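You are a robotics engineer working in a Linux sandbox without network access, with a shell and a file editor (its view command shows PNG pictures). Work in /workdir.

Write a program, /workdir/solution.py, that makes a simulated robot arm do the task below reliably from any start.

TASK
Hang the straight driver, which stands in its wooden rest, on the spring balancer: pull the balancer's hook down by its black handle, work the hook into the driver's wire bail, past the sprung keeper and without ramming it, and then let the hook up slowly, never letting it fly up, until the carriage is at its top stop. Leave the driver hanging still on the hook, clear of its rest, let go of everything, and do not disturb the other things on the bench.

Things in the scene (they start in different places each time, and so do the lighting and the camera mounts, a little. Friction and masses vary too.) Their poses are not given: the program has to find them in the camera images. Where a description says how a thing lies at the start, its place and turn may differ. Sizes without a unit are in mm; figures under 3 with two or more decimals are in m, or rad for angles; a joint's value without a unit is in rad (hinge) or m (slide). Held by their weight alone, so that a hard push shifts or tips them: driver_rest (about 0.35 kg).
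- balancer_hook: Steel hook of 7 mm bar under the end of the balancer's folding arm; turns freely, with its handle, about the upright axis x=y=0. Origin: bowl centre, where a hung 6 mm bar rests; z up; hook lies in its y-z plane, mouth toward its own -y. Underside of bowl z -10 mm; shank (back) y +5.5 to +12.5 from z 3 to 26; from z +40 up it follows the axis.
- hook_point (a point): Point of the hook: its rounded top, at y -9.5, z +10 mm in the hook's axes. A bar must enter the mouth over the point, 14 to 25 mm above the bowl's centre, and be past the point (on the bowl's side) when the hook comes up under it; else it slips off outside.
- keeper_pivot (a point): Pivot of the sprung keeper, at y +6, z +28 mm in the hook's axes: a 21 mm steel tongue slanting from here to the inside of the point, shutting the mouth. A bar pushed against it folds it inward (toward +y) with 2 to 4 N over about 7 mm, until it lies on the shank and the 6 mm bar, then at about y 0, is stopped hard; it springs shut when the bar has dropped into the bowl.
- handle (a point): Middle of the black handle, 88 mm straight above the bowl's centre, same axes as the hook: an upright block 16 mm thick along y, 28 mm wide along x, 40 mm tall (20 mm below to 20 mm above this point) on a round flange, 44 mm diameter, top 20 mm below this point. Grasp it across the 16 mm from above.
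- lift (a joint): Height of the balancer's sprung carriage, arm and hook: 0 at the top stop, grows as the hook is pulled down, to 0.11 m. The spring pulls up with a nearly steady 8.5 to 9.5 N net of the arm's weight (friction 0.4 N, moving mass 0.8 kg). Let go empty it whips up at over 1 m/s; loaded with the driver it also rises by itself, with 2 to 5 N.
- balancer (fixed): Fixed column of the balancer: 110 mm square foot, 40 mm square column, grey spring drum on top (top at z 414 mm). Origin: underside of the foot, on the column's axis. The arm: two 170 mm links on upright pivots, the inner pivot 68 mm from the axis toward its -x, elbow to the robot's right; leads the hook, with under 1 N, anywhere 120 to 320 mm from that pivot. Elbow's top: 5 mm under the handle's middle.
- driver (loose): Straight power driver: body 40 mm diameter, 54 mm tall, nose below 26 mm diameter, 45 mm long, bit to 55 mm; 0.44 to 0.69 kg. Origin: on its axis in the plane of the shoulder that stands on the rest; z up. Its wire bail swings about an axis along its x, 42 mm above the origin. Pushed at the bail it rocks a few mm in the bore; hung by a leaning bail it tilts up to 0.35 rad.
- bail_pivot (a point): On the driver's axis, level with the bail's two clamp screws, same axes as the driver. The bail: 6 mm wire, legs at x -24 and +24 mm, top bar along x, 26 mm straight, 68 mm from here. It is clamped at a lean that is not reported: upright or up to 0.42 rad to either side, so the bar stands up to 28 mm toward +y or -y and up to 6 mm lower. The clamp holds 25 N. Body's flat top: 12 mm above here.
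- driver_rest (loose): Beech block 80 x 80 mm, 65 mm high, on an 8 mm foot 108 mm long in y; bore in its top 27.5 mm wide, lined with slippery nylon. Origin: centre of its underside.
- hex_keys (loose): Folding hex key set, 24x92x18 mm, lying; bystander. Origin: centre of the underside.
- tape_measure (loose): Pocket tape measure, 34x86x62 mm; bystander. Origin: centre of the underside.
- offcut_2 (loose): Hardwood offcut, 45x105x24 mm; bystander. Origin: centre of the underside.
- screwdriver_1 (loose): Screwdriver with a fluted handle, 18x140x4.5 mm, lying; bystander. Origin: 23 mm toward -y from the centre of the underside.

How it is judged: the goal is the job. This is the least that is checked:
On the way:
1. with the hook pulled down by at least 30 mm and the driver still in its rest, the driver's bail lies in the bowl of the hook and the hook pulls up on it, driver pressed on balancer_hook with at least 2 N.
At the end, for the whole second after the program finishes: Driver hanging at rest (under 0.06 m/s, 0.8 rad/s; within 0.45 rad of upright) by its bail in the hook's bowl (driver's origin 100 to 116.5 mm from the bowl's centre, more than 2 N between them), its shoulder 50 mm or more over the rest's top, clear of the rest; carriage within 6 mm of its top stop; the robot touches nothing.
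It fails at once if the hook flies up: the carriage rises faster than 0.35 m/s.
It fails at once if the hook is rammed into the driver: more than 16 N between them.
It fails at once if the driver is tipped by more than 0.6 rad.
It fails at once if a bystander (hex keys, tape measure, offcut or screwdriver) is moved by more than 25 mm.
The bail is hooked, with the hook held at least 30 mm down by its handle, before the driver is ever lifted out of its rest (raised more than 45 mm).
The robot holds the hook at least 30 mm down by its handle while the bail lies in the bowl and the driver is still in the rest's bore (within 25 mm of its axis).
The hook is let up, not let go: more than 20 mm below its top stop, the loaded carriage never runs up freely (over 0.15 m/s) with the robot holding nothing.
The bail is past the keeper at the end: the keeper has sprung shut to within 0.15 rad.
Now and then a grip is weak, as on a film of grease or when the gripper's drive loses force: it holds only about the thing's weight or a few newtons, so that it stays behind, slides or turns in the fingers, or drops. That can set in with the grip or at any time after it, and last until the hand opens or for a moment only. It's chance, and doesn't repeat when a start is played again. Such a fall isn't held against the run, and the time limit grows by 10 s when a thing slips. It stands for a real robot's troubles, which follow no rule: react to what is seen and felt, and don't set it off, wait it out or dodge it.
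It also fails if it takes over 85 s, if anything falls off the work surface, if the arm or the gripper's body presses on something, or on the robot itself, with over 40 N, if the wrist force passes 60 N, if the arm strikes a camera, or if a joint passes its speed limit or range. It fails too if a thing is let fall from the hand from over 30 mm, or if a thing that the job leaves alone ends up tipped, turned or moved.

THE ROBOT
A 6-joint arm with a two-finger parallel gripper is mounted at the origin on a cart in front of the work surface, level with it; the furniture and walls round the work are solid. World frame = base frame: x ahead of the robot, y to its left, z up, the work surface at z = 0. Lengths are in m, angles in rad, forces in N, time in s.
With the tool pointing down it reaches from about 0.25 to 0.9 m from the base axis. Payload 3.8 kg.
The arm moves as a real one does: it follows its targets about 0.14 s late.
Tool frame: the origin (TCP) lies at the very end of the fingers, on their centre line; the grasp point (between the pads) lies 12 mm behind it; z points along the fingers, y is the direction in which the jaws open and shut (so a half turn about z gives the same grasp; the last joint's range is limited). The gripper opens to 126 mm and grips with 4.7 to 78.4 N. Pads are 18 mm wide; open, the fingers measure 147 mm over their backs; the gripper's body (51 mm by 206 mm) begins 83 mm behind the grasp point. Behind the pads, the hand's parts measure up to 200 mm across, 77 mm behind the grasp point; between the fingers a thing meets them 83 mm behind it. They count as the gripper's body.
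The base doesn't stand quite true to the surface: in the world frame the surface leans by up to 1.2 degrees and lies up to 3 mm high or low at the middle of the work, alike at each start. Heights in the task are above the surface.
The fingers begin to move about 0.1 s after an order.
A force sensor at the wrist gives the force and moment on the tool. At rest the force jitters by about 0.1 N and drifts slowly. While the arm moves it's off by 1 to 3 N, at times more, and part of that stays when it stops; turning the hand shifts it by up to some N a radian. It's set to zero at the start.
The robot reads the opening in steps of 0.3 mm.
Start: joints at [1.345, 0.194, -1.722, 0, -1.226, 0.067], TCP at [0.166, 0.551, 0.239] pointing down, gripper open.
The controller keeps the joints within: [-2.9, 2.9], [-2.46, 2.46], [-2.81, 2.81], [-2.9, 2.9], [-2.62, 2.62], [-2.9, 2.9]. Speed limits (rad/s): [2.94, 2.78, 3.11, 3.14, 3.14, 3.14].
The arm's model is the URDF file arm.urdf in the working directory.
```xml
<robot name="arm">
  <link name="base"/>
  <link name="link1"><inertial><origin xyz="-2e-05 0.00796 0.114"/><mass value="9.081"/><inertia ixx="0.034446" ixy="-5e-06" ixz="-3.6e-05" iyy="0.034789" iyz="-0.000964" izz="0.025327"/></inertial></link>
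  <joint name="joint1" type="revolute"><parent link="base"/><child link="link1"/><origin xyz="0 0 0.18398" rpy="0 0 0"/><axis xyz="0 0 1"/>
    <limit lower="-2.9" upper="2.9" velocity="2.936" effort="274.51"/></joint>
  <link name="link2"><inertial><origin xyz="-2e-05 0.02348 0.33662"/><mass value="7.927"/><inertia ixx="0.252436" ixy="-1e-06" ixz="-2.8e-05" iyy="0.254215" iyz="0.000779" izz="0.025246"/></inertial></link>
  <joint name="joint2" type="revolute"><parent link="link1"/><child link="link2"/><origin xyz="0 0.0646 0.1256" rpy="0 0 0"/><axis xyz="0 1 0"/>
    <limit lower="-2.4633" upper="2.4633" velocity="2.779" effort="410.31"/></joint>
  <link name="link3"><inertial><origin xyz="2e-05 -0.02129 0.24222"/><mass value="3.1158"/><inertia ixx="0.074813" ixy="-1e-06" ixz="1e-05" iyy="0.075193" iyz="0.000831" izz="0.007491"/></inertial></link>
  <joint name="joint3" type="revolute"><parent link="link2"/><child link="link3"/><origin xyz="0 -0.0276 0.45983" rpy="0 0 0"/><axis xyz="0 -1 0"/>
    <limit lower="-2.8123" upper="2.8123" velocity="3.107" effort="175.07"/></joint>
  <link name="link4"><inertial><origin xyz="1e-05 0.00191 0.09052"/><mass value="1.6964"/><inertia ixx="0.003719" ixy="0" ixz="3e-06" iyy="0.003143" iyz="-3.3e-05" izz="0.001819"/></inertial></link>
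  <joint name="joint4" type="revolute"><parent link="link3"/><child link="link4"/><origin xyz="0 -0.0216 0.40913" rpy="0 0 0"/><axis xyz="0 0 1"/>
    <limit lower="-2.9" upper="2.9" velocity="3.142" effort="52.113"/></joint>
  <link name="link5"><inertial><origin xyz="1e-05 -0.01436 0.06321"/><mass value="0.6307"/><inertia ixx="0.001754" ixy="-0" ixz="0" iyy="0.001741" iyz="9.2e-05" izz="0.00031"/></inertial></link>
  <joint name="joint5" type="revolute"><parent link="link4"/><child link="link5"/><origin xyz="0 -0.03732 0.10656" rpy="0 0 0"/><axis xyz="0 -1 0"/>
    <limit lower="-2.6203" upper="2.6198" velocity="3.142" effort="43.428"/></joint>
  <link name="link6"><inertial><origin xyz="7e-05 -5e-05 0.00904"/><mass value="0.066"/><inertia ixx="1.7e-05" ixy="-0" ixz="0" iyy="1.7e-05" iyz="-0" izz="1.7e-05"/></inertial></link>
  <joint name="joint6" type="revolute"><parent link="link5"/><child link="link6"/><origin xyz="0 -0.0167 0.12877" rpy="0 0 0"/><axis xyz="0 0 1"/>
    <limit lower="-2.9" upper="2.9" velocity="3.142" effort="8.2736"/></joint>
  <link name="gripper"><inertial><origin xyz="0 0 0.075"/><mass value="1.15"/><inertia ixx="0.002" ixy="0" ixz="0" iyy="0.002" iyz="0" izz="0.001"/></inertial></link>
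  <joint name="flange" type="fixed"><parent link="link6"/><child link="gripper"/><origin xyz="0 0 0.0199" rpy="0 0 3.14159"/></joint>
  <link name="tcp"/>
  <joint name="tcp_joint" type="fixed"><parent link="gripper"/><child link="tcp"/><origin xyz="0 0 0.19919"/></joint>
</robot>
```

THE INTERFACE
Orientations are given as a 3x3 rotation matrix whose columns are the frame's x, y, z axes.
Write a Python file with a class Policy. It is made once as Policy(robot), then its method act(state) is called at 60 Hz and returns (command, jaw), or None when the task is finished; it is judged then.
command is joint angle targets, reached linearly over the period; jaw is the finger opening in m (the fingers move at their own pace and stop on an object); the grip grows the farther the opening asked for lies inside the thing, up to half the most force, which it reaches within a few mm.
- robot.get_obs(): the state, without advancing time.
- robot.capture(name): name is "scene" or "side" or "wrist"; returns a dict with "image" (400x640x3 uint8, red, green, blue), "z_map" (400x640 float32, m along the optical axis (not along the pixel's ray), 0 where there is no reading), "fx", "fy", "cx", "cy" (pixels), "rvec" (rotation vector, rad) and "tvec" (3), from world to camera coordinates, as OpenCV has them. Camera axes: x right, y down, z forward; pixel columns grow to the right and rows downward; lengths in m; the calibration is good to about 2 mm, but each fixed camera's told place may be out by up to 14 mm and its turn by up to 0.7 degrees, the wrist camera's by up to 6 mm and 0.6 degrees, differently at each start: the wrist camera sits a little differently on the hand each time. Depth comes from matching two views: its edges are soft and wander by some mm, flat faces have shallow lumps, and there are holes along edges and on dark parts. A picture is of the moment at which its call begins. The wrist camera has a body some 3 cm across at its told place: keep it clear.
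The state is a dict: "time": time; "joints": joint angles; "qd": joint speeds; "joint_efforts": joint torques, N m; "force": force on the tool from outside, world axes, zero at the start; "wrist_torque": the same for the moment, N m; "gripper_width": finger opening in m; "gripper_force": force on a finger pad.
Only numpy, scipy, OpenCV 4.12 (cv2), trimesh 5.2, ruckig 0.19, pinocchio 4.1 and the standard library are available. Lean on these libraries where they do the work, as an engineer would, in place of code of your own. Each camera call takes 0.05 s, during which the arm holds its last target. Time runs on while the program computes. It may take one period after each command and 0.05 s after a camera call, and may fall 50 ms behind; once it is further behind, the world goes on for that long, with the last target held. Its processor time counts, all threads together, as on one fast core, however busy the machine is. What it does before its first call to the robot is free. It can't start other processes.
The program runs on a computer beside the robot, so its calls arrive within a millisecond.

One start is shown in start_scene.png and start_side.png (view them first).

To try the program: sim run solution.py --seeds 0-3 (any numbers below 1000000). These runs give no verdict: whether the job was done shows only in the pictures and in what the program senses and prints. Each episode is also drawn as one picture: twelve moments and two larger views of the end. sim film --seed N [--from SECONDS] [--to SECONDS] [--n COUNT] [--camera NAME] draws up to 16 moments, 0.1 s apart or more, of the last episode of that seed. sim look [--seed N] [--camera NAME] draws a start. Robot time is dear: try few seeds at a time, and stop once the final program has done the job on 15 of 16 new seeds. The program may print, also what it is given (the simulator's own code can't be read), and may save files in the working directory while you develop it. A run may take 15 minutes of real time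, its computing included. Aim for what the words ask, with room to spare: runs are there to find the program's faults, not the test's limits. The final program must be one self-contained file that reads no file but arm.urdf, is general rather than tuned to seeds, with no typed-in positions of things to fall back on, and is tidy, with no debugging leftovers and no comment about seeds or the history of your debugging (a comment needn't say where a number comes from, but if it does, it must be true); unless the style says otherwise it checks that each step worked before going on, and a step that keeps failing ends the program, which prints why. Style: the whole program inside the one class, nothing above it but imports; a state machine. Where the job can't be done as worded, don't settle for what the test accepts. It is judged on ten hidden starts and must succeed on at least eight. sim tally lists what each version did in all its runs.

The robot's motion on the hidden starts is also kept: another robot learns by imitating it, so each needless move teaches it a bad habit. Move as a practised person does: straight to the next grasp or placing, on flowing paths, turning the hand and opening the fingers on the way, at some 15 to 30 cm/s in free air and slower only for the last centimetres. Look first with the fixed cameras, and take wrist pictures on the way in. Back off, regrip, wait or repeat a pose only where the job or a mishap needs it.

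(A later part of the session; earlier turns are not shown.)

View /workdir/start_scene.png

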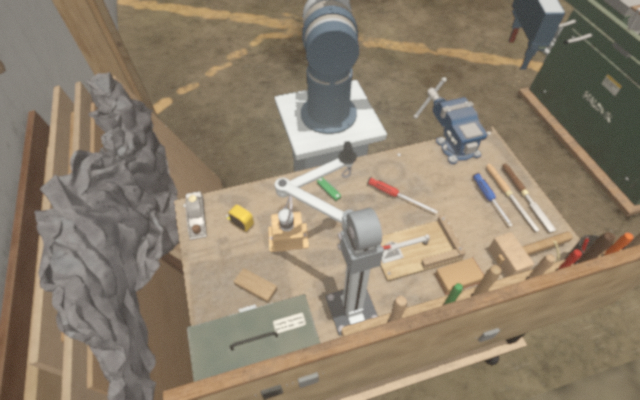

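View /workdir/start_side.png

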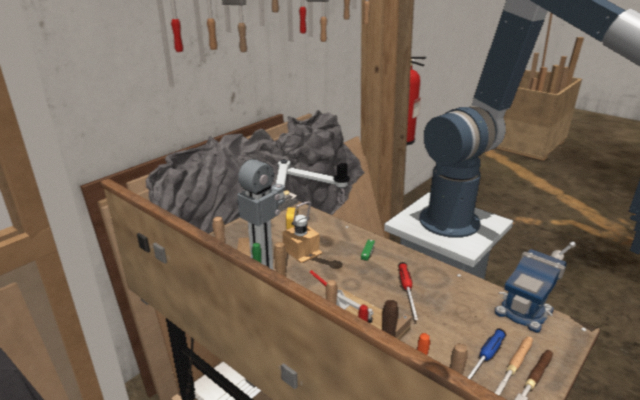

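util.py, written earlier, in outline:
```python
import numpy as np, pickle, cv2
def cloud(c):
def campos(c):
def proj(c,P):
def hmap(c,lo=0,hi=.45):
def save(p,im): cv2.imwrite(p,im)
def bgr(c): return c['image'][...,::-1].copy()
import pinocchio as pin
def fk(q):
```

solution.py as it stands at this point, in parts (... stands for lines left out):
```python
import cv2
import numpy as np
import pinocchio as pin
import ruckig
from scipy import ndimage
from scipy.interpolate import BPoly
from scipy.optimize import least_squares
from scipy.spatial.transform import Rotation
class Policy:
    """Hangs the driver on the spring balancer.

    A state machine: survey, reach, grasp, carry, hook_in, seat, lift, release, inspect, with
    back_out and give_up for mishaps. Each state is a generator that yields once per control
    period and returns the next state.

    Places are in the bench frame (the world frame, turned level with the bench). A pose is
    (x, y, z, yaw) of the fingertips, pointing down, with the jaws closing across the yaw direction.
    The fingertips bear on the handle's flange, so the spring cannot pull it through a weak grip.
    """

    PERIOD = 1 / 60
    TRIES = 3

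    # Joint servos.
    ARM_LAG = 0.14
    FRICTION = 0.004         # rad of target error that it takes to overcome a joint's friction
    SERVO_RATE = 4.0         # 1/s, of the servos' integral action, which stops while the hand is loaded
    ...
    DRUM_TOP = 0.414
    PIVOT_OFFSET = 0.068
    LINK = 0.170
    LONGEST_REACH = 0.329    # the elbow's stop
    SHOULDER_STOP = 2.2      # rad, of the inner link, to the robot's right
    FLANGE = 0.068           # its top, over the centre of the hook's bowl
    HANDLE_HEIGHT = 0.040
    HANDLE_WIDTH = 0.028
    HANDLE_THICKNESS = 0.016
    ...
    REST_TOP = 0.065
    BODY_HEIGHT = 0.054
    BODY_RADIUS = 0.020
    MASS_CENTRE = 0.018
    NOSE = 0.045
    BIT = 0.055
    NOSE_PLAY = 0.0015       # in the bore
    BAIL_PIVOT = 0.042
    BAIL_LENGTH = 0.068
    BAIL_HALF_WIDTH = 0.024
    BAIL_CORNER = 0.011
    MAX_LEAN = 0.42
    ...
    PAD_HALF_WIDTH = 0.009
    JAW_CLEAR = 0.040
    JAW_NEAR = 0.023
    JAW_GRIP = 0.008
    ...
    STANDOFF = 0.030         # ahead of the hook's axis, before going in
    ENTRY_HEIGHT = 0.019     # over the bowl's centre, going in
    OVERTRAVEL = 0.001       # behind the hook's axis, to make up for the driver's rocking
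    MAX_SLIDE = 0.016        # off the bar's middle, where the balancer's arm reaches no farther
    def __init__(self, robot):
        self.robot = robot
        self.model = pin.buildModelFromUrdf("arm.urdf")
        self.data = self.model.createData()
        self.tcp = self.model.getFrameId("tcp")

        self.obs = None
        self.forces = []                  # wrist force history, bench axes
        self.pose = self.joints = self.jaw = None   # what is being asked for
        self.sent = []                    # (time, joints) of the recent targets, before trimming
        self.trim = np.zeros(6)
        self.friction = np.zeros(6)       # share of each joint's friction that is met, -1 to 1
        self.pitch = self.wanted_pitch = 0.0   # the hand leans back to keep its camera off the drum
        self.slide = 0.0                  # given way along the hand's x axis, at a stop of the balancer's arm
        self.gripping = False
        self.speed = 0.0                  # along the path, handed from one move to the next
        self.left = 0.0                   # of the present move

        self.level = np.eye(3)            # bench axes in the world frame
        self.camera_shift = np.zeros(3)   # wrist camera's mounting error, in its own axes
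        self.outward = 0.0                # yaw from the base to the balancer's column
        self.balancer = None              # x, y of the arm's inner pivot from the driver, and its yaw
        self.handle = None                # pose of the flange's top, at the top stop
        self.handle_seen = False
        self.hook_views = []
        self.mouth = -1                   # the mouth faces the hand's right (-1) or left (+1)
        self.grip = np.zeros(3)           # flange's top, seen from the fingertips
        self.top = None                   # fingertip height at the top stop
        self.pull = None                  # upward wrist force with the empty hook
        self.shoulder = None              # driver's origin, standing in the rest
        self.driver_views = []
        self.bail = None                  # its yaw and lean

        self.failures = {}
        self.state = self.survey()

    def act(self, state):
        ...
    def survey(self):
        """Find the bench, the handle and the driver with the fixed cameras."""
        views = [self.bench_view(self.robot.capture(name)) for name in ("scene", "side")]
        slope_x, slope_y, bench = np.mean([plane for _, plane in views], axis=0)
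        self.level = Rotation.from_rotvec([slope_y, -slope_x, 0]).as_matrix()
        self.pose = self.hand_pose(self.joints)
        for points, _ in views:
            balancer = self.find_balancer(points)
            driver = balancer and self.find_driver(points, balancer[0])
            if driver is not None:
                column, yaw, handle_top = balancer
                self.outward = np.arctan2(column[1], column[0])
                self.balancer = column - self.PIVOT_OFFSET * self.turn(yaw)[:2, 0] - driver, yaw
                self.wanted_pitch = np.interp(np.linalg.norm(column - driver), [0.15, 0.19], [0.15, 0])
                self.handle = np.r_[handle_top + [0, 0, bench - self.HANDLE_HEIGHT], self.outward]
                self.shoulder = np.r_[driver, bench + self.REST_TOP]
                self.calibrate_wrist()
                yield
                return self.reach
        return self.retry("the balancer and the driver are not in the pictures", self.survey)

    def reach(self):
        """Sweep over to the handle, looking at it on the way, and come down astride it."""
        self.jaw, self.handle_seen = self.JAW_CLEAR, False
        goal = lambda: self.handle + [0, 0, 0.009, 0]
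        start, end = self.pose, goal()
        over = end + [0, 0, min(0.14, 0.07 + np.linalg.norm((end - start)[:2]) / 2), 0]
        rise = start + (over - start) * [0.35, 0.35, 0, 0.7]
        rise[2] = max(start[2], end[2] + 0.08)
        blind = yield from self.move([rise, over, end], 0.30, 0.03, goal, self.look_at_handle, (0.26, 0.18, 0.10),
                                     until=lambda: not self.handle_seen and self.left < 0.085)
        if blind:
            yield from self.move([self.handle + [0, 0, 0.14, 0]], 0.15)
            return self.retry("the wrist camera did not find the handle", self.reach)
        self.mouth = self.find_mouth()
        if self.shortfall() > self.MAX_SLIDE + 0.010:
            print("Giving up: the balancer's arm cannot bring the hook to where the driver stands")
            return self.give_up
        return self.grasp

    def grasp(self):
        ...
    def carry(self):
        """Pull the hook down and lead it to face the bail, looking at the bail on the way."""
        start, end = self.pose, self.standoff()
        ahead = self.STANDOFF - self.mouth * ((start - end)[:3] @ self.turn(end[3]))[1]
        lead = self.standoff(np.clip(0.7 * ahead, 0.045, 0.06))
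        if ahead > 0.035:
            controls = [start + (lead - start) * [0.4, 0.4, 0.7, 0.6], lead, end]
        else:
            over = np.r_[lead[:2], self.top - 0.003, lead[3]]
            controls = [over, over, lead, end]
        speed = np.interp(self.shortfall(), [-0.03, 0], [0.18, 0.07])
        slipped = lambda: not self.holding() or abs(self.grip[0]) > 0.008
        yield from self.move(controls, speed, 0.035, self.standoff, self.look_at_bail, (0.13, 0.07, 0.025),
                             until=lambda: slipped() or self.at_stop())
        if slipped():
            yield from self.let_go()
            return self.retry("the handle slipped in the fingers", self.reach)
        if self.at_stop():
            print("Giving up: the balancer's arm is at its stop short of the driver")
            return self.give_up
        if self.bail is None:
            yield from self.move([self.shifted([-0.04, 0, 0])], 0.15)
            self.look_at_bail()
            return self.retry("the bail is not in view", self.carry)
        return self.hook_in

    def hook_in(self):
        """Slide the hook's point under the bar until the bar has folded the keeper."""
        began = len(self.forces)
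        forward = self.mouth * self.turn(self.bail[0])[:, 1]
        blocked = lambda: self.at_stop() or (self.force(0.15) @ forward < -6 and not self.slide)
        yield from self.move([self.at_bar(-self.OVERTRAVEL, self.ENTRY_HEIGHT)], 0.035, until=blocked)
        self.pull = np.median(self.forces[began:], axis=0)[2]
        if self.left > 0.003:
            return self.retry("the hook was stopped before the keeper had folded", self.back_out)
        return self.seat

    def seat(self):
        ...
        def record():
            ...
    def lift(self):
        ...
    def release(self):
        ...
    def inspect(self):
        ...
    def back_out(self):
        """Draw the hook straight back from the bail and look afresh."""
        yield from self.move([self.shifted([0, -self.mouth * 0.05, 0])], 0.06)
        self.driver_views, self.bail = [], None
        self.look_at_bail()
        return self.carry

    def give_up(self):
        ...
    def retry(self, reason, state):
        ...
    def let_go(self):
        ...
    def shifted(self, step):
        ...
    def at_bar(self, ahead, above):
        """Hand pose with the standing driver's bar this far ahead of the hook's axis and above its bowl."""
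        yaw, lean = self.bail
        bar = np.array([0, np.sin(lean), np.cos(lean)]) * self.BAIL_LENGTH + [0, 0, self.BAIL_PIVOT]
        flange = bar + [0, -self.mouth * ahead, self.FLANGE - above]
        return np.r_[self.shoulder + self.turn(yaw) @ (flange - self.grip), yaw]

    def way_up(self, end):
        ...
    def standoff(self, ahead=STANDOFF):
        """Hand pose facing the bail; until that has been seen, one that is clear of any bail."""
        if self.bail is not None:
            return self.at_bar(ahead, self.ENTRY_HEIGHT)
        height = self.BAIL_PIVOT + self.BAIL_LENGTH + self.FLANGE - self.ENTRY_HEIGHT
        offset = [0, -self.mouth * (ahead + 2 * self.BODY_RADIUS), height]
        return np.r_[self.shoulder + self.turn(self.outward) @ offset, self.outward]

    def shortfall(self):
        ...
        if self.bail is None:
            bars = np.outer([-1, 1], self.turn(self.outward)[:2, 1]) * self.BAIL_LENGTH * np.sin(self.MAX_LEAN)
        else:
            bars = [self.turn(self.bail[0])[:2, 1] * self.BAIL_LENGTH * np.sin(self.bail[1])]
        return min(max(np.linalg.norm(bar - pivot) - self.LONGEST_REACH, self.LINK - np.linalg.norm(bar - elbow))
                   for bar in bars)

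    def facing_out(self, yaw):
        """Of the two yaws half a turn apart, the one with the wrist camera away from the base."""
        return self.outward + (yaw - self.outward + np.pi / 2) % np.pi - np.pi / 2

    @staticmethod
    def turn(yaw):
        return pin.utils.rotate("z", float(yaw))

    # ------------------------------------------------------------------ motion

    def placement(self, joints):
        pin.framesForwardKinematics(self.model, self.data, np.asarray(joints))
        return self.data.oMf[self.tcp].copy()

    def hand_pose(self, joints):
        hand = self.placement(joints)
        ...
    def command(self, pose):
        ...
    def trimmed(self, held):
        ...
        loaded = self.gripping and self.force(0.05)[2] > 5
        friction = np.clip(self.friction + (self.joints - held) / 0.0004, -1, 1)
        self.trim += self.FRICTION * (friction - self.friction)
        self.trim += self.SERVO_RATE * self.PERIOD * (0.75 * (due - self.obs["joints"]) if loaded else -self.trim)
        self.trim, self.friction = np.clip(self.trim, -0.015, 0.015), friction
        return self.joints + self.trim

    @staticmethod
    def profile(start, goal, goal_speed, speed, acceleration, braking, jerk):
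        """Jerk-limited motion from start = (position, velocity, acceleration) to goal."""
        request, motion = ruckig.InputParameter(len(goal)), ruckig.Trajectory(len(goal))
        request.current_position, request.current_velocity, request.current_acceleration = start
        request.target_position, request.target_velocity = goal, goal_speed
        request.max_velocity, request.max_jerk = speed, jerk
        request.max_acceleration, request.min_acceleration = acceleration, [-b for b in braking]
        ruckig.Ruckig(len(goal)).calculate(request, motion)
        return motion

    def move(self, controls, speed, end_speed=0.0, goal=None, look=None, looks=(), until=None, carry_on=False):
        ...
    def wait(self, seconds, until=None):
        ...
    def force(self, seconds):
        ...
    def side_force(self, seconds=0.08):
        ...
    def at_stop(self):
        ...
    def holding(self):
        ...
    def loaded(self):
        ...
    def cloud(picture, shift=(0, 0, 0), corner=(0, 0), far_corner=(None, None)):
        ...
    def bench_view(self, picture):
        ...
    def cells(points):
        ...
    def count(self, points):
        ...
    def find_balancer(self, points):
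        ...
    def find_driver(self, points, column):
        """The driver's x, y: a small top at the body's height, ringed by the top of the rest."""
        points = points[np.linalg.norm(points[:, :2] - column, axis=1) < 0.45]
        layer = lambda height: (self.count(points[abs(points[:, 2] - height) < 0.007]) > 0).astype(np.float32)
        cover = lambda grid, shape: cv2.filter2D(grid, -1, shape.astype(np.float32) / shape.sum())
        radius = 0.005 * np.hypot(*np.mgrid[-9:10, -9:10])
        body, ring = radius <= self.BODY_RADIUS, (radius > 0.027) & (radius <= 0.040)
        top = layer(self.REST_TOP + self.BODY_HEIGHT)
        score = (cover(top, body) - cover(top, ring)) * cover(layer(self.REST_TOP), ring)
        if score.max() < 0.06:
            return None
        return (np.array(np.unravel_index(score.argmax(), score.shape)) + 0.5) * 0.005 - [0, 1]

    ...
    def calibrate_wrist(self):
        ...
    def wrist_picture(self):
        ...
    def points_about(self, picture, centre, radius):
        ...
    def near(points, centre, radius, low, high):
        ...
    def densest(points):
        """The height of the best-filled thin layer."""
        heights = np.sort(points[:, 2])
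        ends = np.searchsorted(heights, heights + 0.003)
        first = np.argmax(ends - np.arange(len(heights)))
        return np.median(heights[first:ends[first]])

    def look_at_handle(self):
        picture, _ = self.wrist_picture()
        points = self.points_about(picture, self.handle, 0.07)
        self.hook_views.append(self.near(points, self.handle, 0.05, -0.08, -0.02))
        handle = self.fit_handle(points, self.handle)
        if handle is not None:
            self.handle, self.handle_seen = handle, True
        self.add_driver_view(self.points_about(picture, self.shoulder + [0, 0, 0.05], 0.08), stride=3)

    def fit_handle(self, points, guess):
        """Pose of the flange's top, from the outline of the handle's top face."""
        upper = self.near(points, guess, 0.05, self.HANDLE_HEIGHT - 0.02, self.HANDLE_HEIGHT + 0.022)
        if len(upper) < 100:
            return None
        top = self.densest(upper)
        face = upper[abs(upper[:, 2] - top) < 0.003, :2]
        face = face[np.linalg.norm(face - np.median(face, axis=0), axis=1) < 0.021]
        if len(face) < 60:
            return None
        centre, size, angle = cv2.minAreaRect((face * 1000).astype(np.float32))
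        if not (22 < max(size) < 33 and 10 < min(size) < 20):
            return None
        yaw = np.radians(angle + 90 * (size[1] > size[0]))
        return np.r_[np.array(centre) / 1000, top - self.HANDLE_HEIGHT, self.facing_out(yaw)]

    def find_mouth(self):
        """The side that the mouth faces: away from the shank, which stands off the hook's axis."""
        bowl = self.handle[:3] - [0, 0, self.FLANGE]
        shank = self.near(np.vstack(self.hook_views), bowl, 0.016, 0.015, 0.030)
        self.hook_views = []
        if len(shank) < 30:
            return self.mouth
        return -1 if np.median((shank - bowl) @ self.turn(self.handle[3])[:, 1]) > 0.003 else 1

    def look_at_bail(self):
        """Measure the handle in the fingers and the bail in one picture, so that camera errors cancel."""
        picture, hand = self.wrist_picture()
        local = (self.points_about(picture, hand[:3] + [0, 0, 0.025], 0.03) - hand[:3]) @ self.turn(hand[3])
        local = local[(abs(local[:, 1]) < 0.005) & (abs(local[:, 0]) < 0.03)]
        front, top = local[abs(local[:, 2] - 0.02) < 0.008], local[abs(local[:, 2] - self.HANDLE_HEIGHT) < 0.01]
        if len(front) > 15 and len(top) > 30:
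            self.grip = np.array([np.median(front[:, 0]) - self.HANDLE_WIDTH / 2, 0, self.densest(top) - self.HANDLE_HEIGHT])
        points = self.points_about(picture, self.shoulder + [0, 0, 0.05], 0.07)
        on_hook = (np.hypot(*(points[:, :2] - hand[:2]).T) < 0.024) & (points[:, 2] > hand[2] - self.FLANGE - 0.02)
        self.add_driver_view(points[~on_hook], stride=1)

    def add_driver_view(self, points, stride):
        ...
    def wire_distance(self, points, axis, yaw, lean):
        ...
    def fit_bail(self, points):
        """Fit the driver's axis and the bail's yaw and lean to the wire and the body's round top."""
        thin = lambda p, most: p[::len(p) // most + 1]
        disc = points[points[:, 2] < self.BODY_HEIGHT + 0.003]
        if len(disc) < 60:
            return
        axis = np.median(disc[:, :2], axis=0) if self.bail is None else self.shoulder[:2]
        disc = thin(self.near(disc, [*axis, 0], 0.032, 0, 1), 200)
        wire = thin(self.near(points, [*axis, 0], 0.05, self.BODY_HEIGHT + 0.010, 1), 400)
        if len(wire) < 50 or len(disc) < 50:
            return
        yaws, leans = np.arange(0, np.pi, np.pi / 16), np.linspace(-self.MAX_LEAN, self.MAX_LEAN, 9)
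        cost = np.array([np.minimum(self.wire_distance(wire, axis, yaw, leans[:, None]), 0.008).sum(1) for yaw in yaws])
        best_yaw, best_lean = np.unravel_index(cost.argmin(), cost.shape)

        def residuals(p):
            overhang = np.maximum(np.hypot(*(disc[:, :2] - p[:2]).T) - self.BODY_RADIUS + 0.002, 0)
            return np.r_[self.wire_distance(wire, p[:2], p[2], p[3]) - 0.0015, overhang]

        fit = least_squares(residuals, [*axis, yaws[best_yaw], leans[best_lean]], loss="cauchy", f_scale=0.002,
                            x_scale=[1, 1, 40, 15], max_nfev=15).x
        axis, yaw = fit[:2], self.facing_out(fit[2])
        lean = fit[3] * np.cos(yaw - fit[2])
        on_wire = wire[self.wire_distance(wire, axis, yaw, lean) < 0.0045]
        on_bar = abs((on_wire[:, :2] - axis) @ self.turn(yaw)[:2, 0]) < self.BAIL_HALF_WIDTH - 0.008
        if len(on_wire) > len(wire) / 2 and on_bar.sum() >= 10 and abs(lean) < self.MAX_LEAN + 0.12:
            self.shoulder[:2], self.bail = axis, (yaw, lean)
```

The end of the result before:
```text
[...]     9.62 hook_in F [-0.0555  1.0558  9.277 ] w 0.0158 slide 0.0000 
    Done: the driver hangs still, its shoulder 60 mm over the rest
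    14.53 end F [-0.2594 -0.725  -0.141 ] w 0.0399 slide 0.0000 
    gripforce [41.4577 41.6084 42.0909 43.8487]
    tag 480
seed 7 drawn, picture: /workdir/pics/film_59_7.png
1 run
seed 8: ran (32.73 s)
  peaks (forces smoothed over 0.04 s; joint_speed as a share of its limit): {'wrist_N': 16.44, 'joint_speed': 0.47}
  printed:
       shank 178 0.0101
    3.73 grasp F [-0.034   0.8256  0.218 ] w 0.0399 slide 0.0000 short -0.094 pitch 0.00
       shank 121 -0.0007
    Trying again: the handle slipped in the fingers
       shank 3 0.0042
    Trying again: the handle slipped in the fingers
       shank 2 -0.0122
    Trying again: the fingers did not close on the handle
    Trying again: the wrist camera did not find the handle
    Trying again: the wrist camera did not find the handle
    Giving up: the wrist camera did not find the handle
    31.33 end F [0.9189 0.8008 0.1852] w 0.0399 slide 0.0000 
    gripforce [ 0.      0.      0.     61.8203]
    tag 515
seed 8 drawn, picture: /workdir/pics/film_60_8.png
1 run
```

```bash
cd /workdir; python - <<'E'
from util import *
log,pics,v=pickle.load(open('data/run_515.pkl','rb'))
last=None
for i,l in enumerate(log):
    t=l['st']['time']
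    if l['name']!=last or (12<t<22 and i%12==0): print(round(t,2),l['name'],l['pose'],l['F'].round(1),'w',l['st']['gripper_width'],round(l['st']['gripper_force'],1),l['grip'])
    last=l['name']
E
```

View /workdir/pics/film_60_8.png

```text
0.0 survey [0.1681 0.548  0.2407 1.278 ] [0. 0. 0.] w 0.126 0.0 [0. 0. 0.]
0.17 reach [0.1682 0.5485 0.2412 1.2779] [-0.  -0.  -0.1] w 0.126 0.0 [0. 0. 0.]
3.73 grasp [ 0.3936 -0.1578  0.3111  0.0892] [-0.2  0.8  0.4] w 0.0399 0.0 [0. 0. 0.]
4.38 carry [ 0.3958 -0.1584  0.2915  0.0885] [-1.2  2.5  9.4] w 0.0182 6.5 [0. 0. 0.]
11.63 reach [0.3482 0.2975 0.4    0.4901] [ 0.1  1.1 -0.5] w 0.0399 0.0 [0. 0. 0.]
12.1 reach [0.352  0.2859 0.3995 0.4502] [ 0.5  3.1 -0.7] w 0.0399 0.0 [0. 0. 0.]
12.3 reach [0.3569 0.249  0.4009 0.3513] [-0.7  2.   1. ] w 0.0399 0.0 [0. 0. 0.]
12.5 reach [0.3645 0.1956 0.4036 0.2302] [0.4 0.9 0.5] w 0.0399 0.0 [0. 0. 0.]
12.7 reach [0.3726 0.1369 0.4063 0.1165] [-0.3  1.7  0. ] w 0.0399 0.0 [0. 0. 0.]
12.95 reach [ 0.3823  0.0653  0.4075 -0.0014] [-0.2  2.1  0.1] w 0.0399 0.0 [0. 0. 0.]
13.2 reach [ 0.39   -0.0095  0.4049 -0.0507] [-1.5  1.4 -1.4] w 0.0399 0.0 [0. 0. 0.]
13.45 reach [ 0.3982 -0.0803  0.3903  0.0796] [-0.7 -0.8  0.7] w 0.0399 0.0 [0. 0. 0.]
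13.65 reach [ 0.4034 -0.1204  0.3694  0.2259] [0.3 0.6 0.9] w 0.0399 0.0 [0. 0. 0.]
13.85 reach [ 0.4065 -0.1423  0.3429  0.4391] [ 0.1 -0.2  1.9] w 0.0399 0.0 [0. 0. 0.]
14.05 reach [ 0.4078 -0.1483  0.3216  0.674 ] [-1.7  1.3 -1.2] w 0.0399 0.0 [0. 0. 0.]
14.25 reach [ 0.4085 -0.1485  0.3108  0.8865] [ 0.6  0.7 -0.2] w 0.0399 0.0 [0. 0. 0.]
14.33 grasp [ 0.4089 -0.1487  0.3098  0.9349] [0.5 0.7 0.8] w 0.0399 0.0 [0. 0. 0.]
14.45 grasp [ 0.4097 -0.1488  0.3094  0.9615] [0.2 0.5 0.2] w 0.0392 0.0 [0. 0. 0.]
14.65 grasp [ 0.4106 -0.1486  0.3043  0.9692] [ 0.   0.3 -0.1] w 0.02345 0.0 [0. 0. 0.]
14.85 grasp [ 0.4111 -0.1467  0.2968  0.9718] [-0.6  0.5 -0.8] w 0.0231 0.0 [0. 0. 0.]
15.05 grasp [ 0.4119 -0.1464  0.2923  0.9726] [-1.5  1.8  8.4] w 0.02205 4.4 [0. 0. 0.]
15.08 carry [ 0.412  -0.1465  0.2918  0.9726] [ 5.6 -7.5  8. ] w 0.0182 9.1 [0. 0. 0.]
15.25 carry [ 0.4119 -0.1464  0.2913  0.9726] [-0.1  0.1  9.1] w 0.0161 40.5 [0. 0. 0.]
15.45 carry [ 0.4122 -0.1497  0.2905  0.9461] [0.3 4.2 9.1] w 0.01575 39.6 [0. 0. 0.]
15.65 carry [ 0.4139 -0.1699  0.2908  0.8521] [ 5.9 12.4  8.5] w 0.0182 53.3 [0. 0. 0.]
15.85 carry [ 0.4159 -0.1985  0.2904  0.7175] [3.3 6.  8.6] w 0.02275 48.3 [0. 0. 0.]
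16.05 carry [ 0.4167 -0.2033  0.291   0.6915] [0.8 6.4 7.5] w 0.02345 32.2 [0. 0. 0.]
16.25 carry [ 0.4169 -0.2035  0.295   0.6879] [ 0.9 -0.4  2.1] w 0.02625 1.0 [0. 0. 0.]
16.45 carry [ 0.4157 -0.2031  0.3052  0.6866] [-0.   1.2 -1.8] w 0.0399 0.0 [0. 0. 0.]
16.65 carry [ 0.4159 -0.2033  0.3363  0.6838] [-0.3  0.1 -2. ] w 0.0399 0.0 [0. 0. 0.]
16.85 carry [ 0.4068 -0.1938  0.3664  0.6799] [-0.6  0.5 -1.4] w 0.0399 0.0 [0. 0. 0.]
17.05 carry [ 0.3911 -0.1753  0.3794  0.6833] [0.  1.4 1.4] w 0.0399 0.0 [0. 0. 0.]
17.25 carry [ 0.3805 -0.163   0.3793  0.6848] [-0.4  0.7  0.7] w 0.0399 0.0 [0. 0. 0.]
17.33 reach [ 0.3789 -0.1609  0.3794  0.6846] [-0.4  0.9  0.2] w 0.0399 0.0 [0. 0. 0.]
17.45 reach [ 0.3784 -0.1603  0.3795  0.6841] [-0.   0.4 -0. ] w 0.0399 0.0 [0. 0. 0.]
17.65 reach [ 0.3794 -0.1618  0.3801  0.6879] [-0.6  1.   0.6] w 0.0399 0.0 [0. 0. 0.]
17.9 reach [ 0.3959 -0.182   0.3847  0.6874] [-3.7  1.   0.9] w 0.0399 0.0 [0. 0. 0.]
18.1 reach [ 0.4133 -0.2001  0.3614  0.7597] [0.3 0.3 2. ] w 0.0399 0.0 [0. 0. 0.]
18.3 reach [ 0.4173 -0.2017  0.333   0.9673] [ 0.8 -0.1  1. ] w 0.0399 0.0 [0. 0. 0.]
18.5 reach [ 0.4183 -0.2007  0.3152  1.1394] [-0.4  0.2  0.2] w 0.0399 0.0 [0. 0. 0.]
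18.53 grasp [ 0.4184 -0.2003  0.3133  1.1534] [-0.7 -0.1  0.3] w 0.0399 0.0 [0. 0. 0.]
18.7 grasp [ 0.4195 -0.1988  0.3061  1.1811] [ 0.3  0.2 -0.1] w 0.03255 0.0 [0. 0. 0.]
18.9 grasp [ 0.4193 -0.197   0.2985  1.1875] [ 0.1  0.4 -0.1] w 0.0231 0.0 [0. 0. 0.]
19.1 grasp [ 0.4198 -0.1966  0.2928  1.1889] [-0.7 -0.1  9.5] w 0.0231 4.4 [0. 0. 0.]
19.18 carry [ 0.4199 -0.1965  0.2914  1.1892] [ 5.2 -4.5  7.9] w 0.0182 9.0 [0. 0. 0.]
19.3 carry [ 0.4199 -0.1964  0.2909  1.1904] [0.6 2.1 8.9] w 0.0161 40.5 [0. 0. 0.]
19.5 carry [ 0.4203 -0.1967  0.29    1.1696] [2.4 8.9 8.6] w 0.0161 44.8 [0. 0. 0.]
19.7 carry [ 0.4209 -0.2097  0.2897  1.0586] [ 2.1 16.2  9.5] w 0.0189 56.2 [0. 0. 0.]
19.9 carry [ 0.4225 -0.2314  0.2894  0.9033] [ 0.4  8.6 10.2] w 0.02345 49.6 [0. 0. 0.]
20.1 carry [ 0.423  -0.2333  0.2908  0.8819] [1.  8.2 8.1] w 0.023799999999999998 44.5 [0. 0. 0.]
20.3 carry [ 0.4235 -0.2337  0.2951  0.8767] [ 0.5 -0.5  0.1] w 0.0315 0.0 [0. 0. 0.]
20.5 carry [ 0.4223 -0.2332  0.3079  0.875 ] [-1.9  1.5 -0.5] w 0.0399 0.0 [0. 0. 0.]
20.7 carry [ 0.4213 -0.234   0.3416  0.8731] [0.9 0.1 0.1] w 0.0399 0.0 [0. 0. 0.]
20.9 carry [ 0.4077 -0.225   0.37    0.8693] [0.6 0.5 0.5] w 0.0399 0.0 [0. 0. 0.]
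21.1 carry [ 0.3885 -0.2088  0.3787  0.8717] [-1.4  1.2 -0.3] w 0.0399 0.0 [0. 0. 0.]
21.3 carry [ 0.378  -0.2     0.3787  0.8724] [-0.4  0.9 -0.1] w 0.0399 0.0 [0. 0. 0.]
21.35 reach [ 0.3771 -0.1991  0.3788  0.8723] [-0.6  1.1 -0.4] w 0.0399 0.0 [0. 0. 0.]
21.5 reach [ 0.3765 -0.1986  0.3788  0.872 ] [-0.1  0.3 -0.1] w 0.0399 0.0 [0. 0. 0.]
21.7 reach [ 0.3792 -0.2007  0.3801  0.876 ] [-1.6  1.  -0.4] w 0.0399 0.0 [0. 0. 0.]
21.95 reach [ 0.4021 -0.2201  0.3827  0.8676] [-0.7 -0.3  2. ] w 0.0399 0.0 [0. 0. 0.]
24.32 grasp [ 0.4228 -0.2288  0.3047 -1.7417] [1.  1.4 0.6] w 0.0399 0.1 [0. 0. 0.]
26.98 reach [ 0.4807 -0.2362  0.3684 -1.7704] [0.8 1.7 0.3] w 0.0399 0.0 [0. 0. 0.]
31.33 end [ 0.4242 -0.2244  0.4345 -1.7708] [1.1 0.6 0.1] w 0.0399 0.0 [0. 0. 0.]
```

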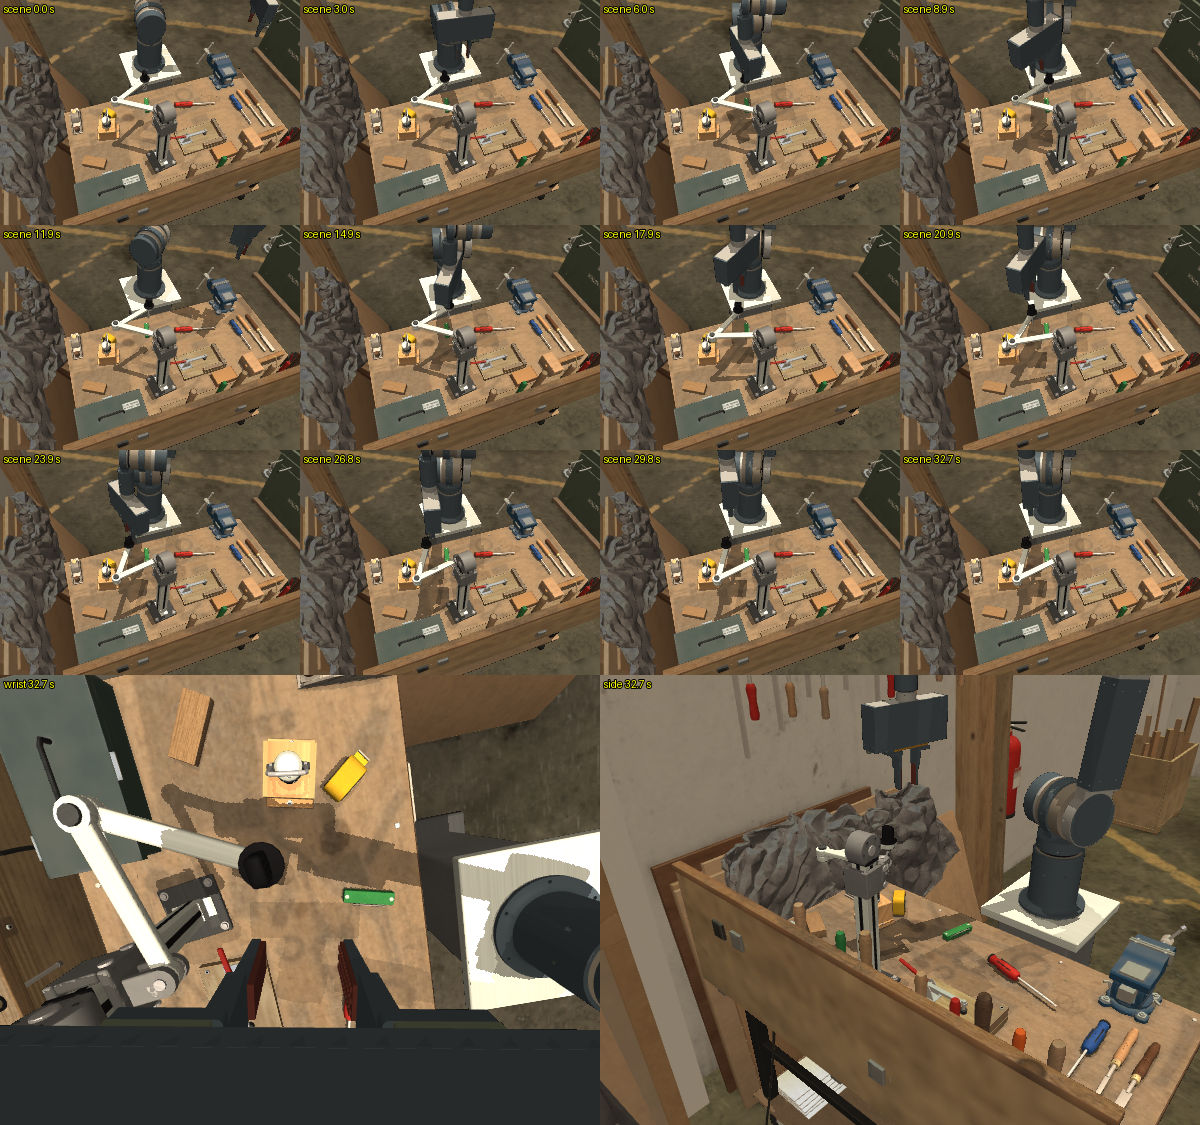

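```bash
cd /workdir; python - <<'E'
s=open('solution.py').read()
def rep(a,b,n=1):
    global s
    assert s.count(a)==n,(a,s.count(a)); s=s.replace(a,b)
def between(a,b,new):
    global s
    i=s.index(a); j=s.index(b,i); s=s[:i]+new+s[j:]
rep("        self.mouth = -1                   # the mouth faces the hand's right (-1) or left (+1)\n","")
rep("        self.mouth = self.find_mouth()\n","")
rep("self.STANDOFF - self.mouth * ((start","self.STANDOFF + ((start")
rep("forward = self.mouth * self.turn","forward = -self.turn")
rep("[0, -self.mouth * 0.05, 0]","[0, 0.05, 0]")
rep("[0, -self.mouth * ahead,","[0, ahead,")
rep("-self.mouth * (ahead + 2 * self.BODY_RADIUS)","ahead + 2 * self.BODY_RADIUS")
rep("        self.jaw, self.handle_seen = self.JAW_CLEAR, False\n","        self.jaw, self.handle_seen, self.hook_views = self.JAW_CLEAR, False, []\n")
rep("with the jaws closing across the yaw direction.\n    The fingertips bear on the handle's flange, so the spring cannot pull it through a weak grip.","with the jaws closing across the yaw direction;\n    the hook is held with its mouth to the hand's right. The fingertips bear on the handle's flange,\n    so the spring cannot pull the handle through a weak grip.")
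between('''        for points, _ in views:''','''    def reach''','''        sightings = []
        for points, _ in views:
            balancer = self.find_balancer(points)
            if balancer:
                sightings.append((*self.find_driver(points, balancer[0]), *balancer))
        if not any(score > 0.06 for score, *_ in sightings):
            return self.retry("the balancer and the driver are not in the pictures", self.survey)
        _, driver, column, yaw, handle_top = max(sightings, key=lambda sighting: sighting[0])
        self.outward = np.arctan2(column[1], column[0])
        self.balancer = column - self.PIVOT_OFFSET * self.turn(yaw)[:2, 0] - driver, yaw
        self.wanted_pitch = np.interp(np.linalg.norm(column - driver), [0.15, 0.19], [0.15, 0])
        self.handle = np.r_[handle_top + [0, 0, bench - self.HANDLE_HEIGHT], self.outward]
        self.shoulder = np.r_[driver, bench + self.REST_TOP]
        self.calibrate_wrist()
        yield
        return self.reach

''')
rep('''"""The driver's x, y: a small top at the body's height, ringed by the top of the rest."""''','''"""Score and x, y of the best match for the driver: a small top, ringed by the top of the rest."""''')
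rep('''        if score.max() < 0.06:
            return None
        return (np.array''','''        return score.max(), (np.array''')
between('''    def facing_out''','''    @staticmethod
    def turn''','''    @staticmethod
    def nearest(yaw, reference):
        """Of yaw and its half turns, the one nearest to reference."""
        return reference + (yaw - reference + np.pi / 2) % np.pi - np.pi / 2

''')
rep("self.facing_out(yaw)]","self.nearest(yaw, guess[3])]")
rep("self.facing_out(fit[2])","self.nearest(fit[2], self.outward)")
between('''    def look_at_handle''','''    def fit_handle''','''    def look_at_handle(self):
        """Refine the handle's pose, and take in what shows of the driver."""
        picture, _ = self.wrist_picture()
        points = self.points_about(picture, self.handle, 0.08)
        self.hook_views.append(self.near(points, self.handle, 0.05, -0.08, -0.02))
        handle = self.fit_handle(points, self.handle)
        if handle is not None:
            if self.shank_on_right(handle):
                handle[3] -= np.pi * np.sign(handle[3] - self.outward)
            self.handle, self.handle_seen = handle, True
        self.add_driver_view(self.points_about(picture, self.shoulder + [0, 0, 0.05], 0.08), stride=3)

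''')
rep("self.near(points, guess, 0.05,","self.near(points, guess, 0.07,")
between('''    def find_mouth''','''    def look_at_bail''','''    def shank_on_right(self, handle):
        """The handle looks the same half a turn round, but the hook's shank stands off its axis."""
        bowl = handle[:3] - [0, 0, self.FLANGE]
        shank = self.near(np.vstack(self.hook_views), bowl, 0.016, 0.015, 0.030)
        return len(shank) >= 30 and np.median((shank - bowl) @ self.turn(handle[3])[:, 1]) < 0

''')
open('solution.py','w').write(s)
s=open('devtail.py').read()
s=s[:s.index('    def find_mouth')]+'''    def shank_on_right(s,h):
        b=h[:3]-[0,0,s.FLANGE]; k=s.near(np.vstack(s.hook_views),b,.016,.015,.03); s.left<.12 and print('   shank',len(k),len(k) and np.median((k-b)@s.turn(h[3])[:,1]).round(4),'yaw %.2f'%h[3])
        return super().shank_on_right(h)
'''
open('devtail.py','w').write(s)
E
python - <<'E'
from util import *
import glob
from solution import Policy
p=Policy(None)
for f in sorted(glob.glob('data/start*')):
    d=pickle.load(open(f,'rb'));o=[]
    for n in('scene','side'):
        P,_=p.bench_view(d[n]);c,y,h=p.find_balancer(P);sc,dr=p.find_driver(P,c);p.balancer=c-.068*p.turn(y)[:2,0]-dr,y;p.bail=(0,0);o+=[sc,y,p.shortfall()]
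    print(f[10:-4].ljust(7),np.round(o,3))
E
cat solution.py devtail.py > dev.py; cat >> dev.py <<'E'
    first=True
    def carry(s):
        if s.first:
            s.first=False
            yield from s.move([s.pose+[0,0,-.003,1.6]],.15)
            yield from s.let_go()
            yield from s.move([np.r_[.35,.3,.40,.5]],.3)
            s.handle[3]=s.outward
            return s.reach
        return (yield from super().carry())
E
sim run dev.py --seeds 8
```

```text
0       [ 0.672  0.011 -0.069  0.402  0.061 -0.061]
1       [ 0.499 -0.188 -0.107  0.485 -0.182 -0.101]
10      [ 0.659 -0.137 -0.06   0.411 -0.136 -0.058]
11      [ 0.58  -0.088 -0.074  0.507 -0.126 -0.059]
12      [ 0.498 -0.225 -0.02   0.451 -0.152 -0.015]
13      [ 0.478 -0.098 -0.014  0.431 -0.083  0.   ]
14      [ 0.498  0.14  -0.126  0.405  0.186 -0.135]
15      [ 0.525 -0.172 -0.104  0.402 -0.182 -0.103]
2       [ 0.637  0.14  -0.085  0.023  0.176 -0.   ]
3       [ 0.606 -0.182  0.03   0.029 -0.215  0.028]
4       [ 0.493 -0.153 -0.021  0.138 -0.199 -0.01 ]
5       [ 0.69  -0.11  -0.09   0.375 -0.068 -0.088]
6       [ 0.455  0.118 -0.099  0.41   0.14  -0.108]
7       [ 0.346 -0.063 -0.123  0.536 -0.047 -0.124]
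8       [ 0.557  0.092 -0.083  0.025  0.095  0.048]
9       [ 0.558 -0.153 -0.077  0.485 -0.138 -0.076]
_11130  [ 0.057  0.17  -0.109  0.437  0.169 -0.082]
_14029  [ 0.597 -0.137 -0.038  0.357 -0.142 -0.035]
_144    [ 0.612 -0.119 -0.003  0.177 -0.158  0.   ]
_17585  [ 0.544  0.211 -0.049  0.26   0.193 -0.056]
_22657  [ 0.459  0.175 -0.017  0.243  0.138 -0.026]
_24514  [ 0.284 -0.141 -0.1    0.5   -0.208 -0.093]
_3029   [ 0.02   0.063 -0.103  0.49   0.131 -0.065]
_32460  [ 0.611 -0.062  0.027  0.022 -0.051 -0.059]
_32629  [ 0.597 -0.014  0.039  0.299 -0.04   0.038]
_45413  [ 0.107 -0.008 -0.034  0.437 -0.02  -0.034]
_4679   [ 0.551  0.201 -0.019  0.128  0.169 -0.019]
_4933   [ 0.513 -0.125  0.009  0.053 -0.161  0.005]
_5328   [ 0.613  0.003  0.001  0.07  -0.015  0.004]
_5370   [ 0.558  0.08  -0.069  0.473  0.109 -0.078]
seed 8: ran (22.45 s)
  peaks (forces smoothed over 0.04 s; joint_speed as a share of its limit): {'wrist_N': 9.82, 'joint_speed': 0.6}
  printed:
       shank 178 0.0101 yaw 0.09
    3.73 grasp F [-0.034   0.8256  0.218 ] w 0.0399 slide 0.0000 short -0.094 pitch 0.00
       shank 119 0.0025 yaw 1.72
       bail [ 0.4176 -0.3578  0.0585] [-0.1532  0.1904] grip [0.0002 0.     0.0017]
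    16.05 hook_in F [0.0553 0.8222 9.0073] w 0.0161 slide 0.0000 
    Done: the driver hangs still, its shoulder 60 mm over the rest
    21.00 end F [-0.3211  1.094   0.0542] w 0.0399 slide 0.0000 
    gripforce [ 0.      0.     39.8257 42.2551]
    tag 515
seed 8 drawn, picture: /workdir/pics/film_61_8.png
1 run
```

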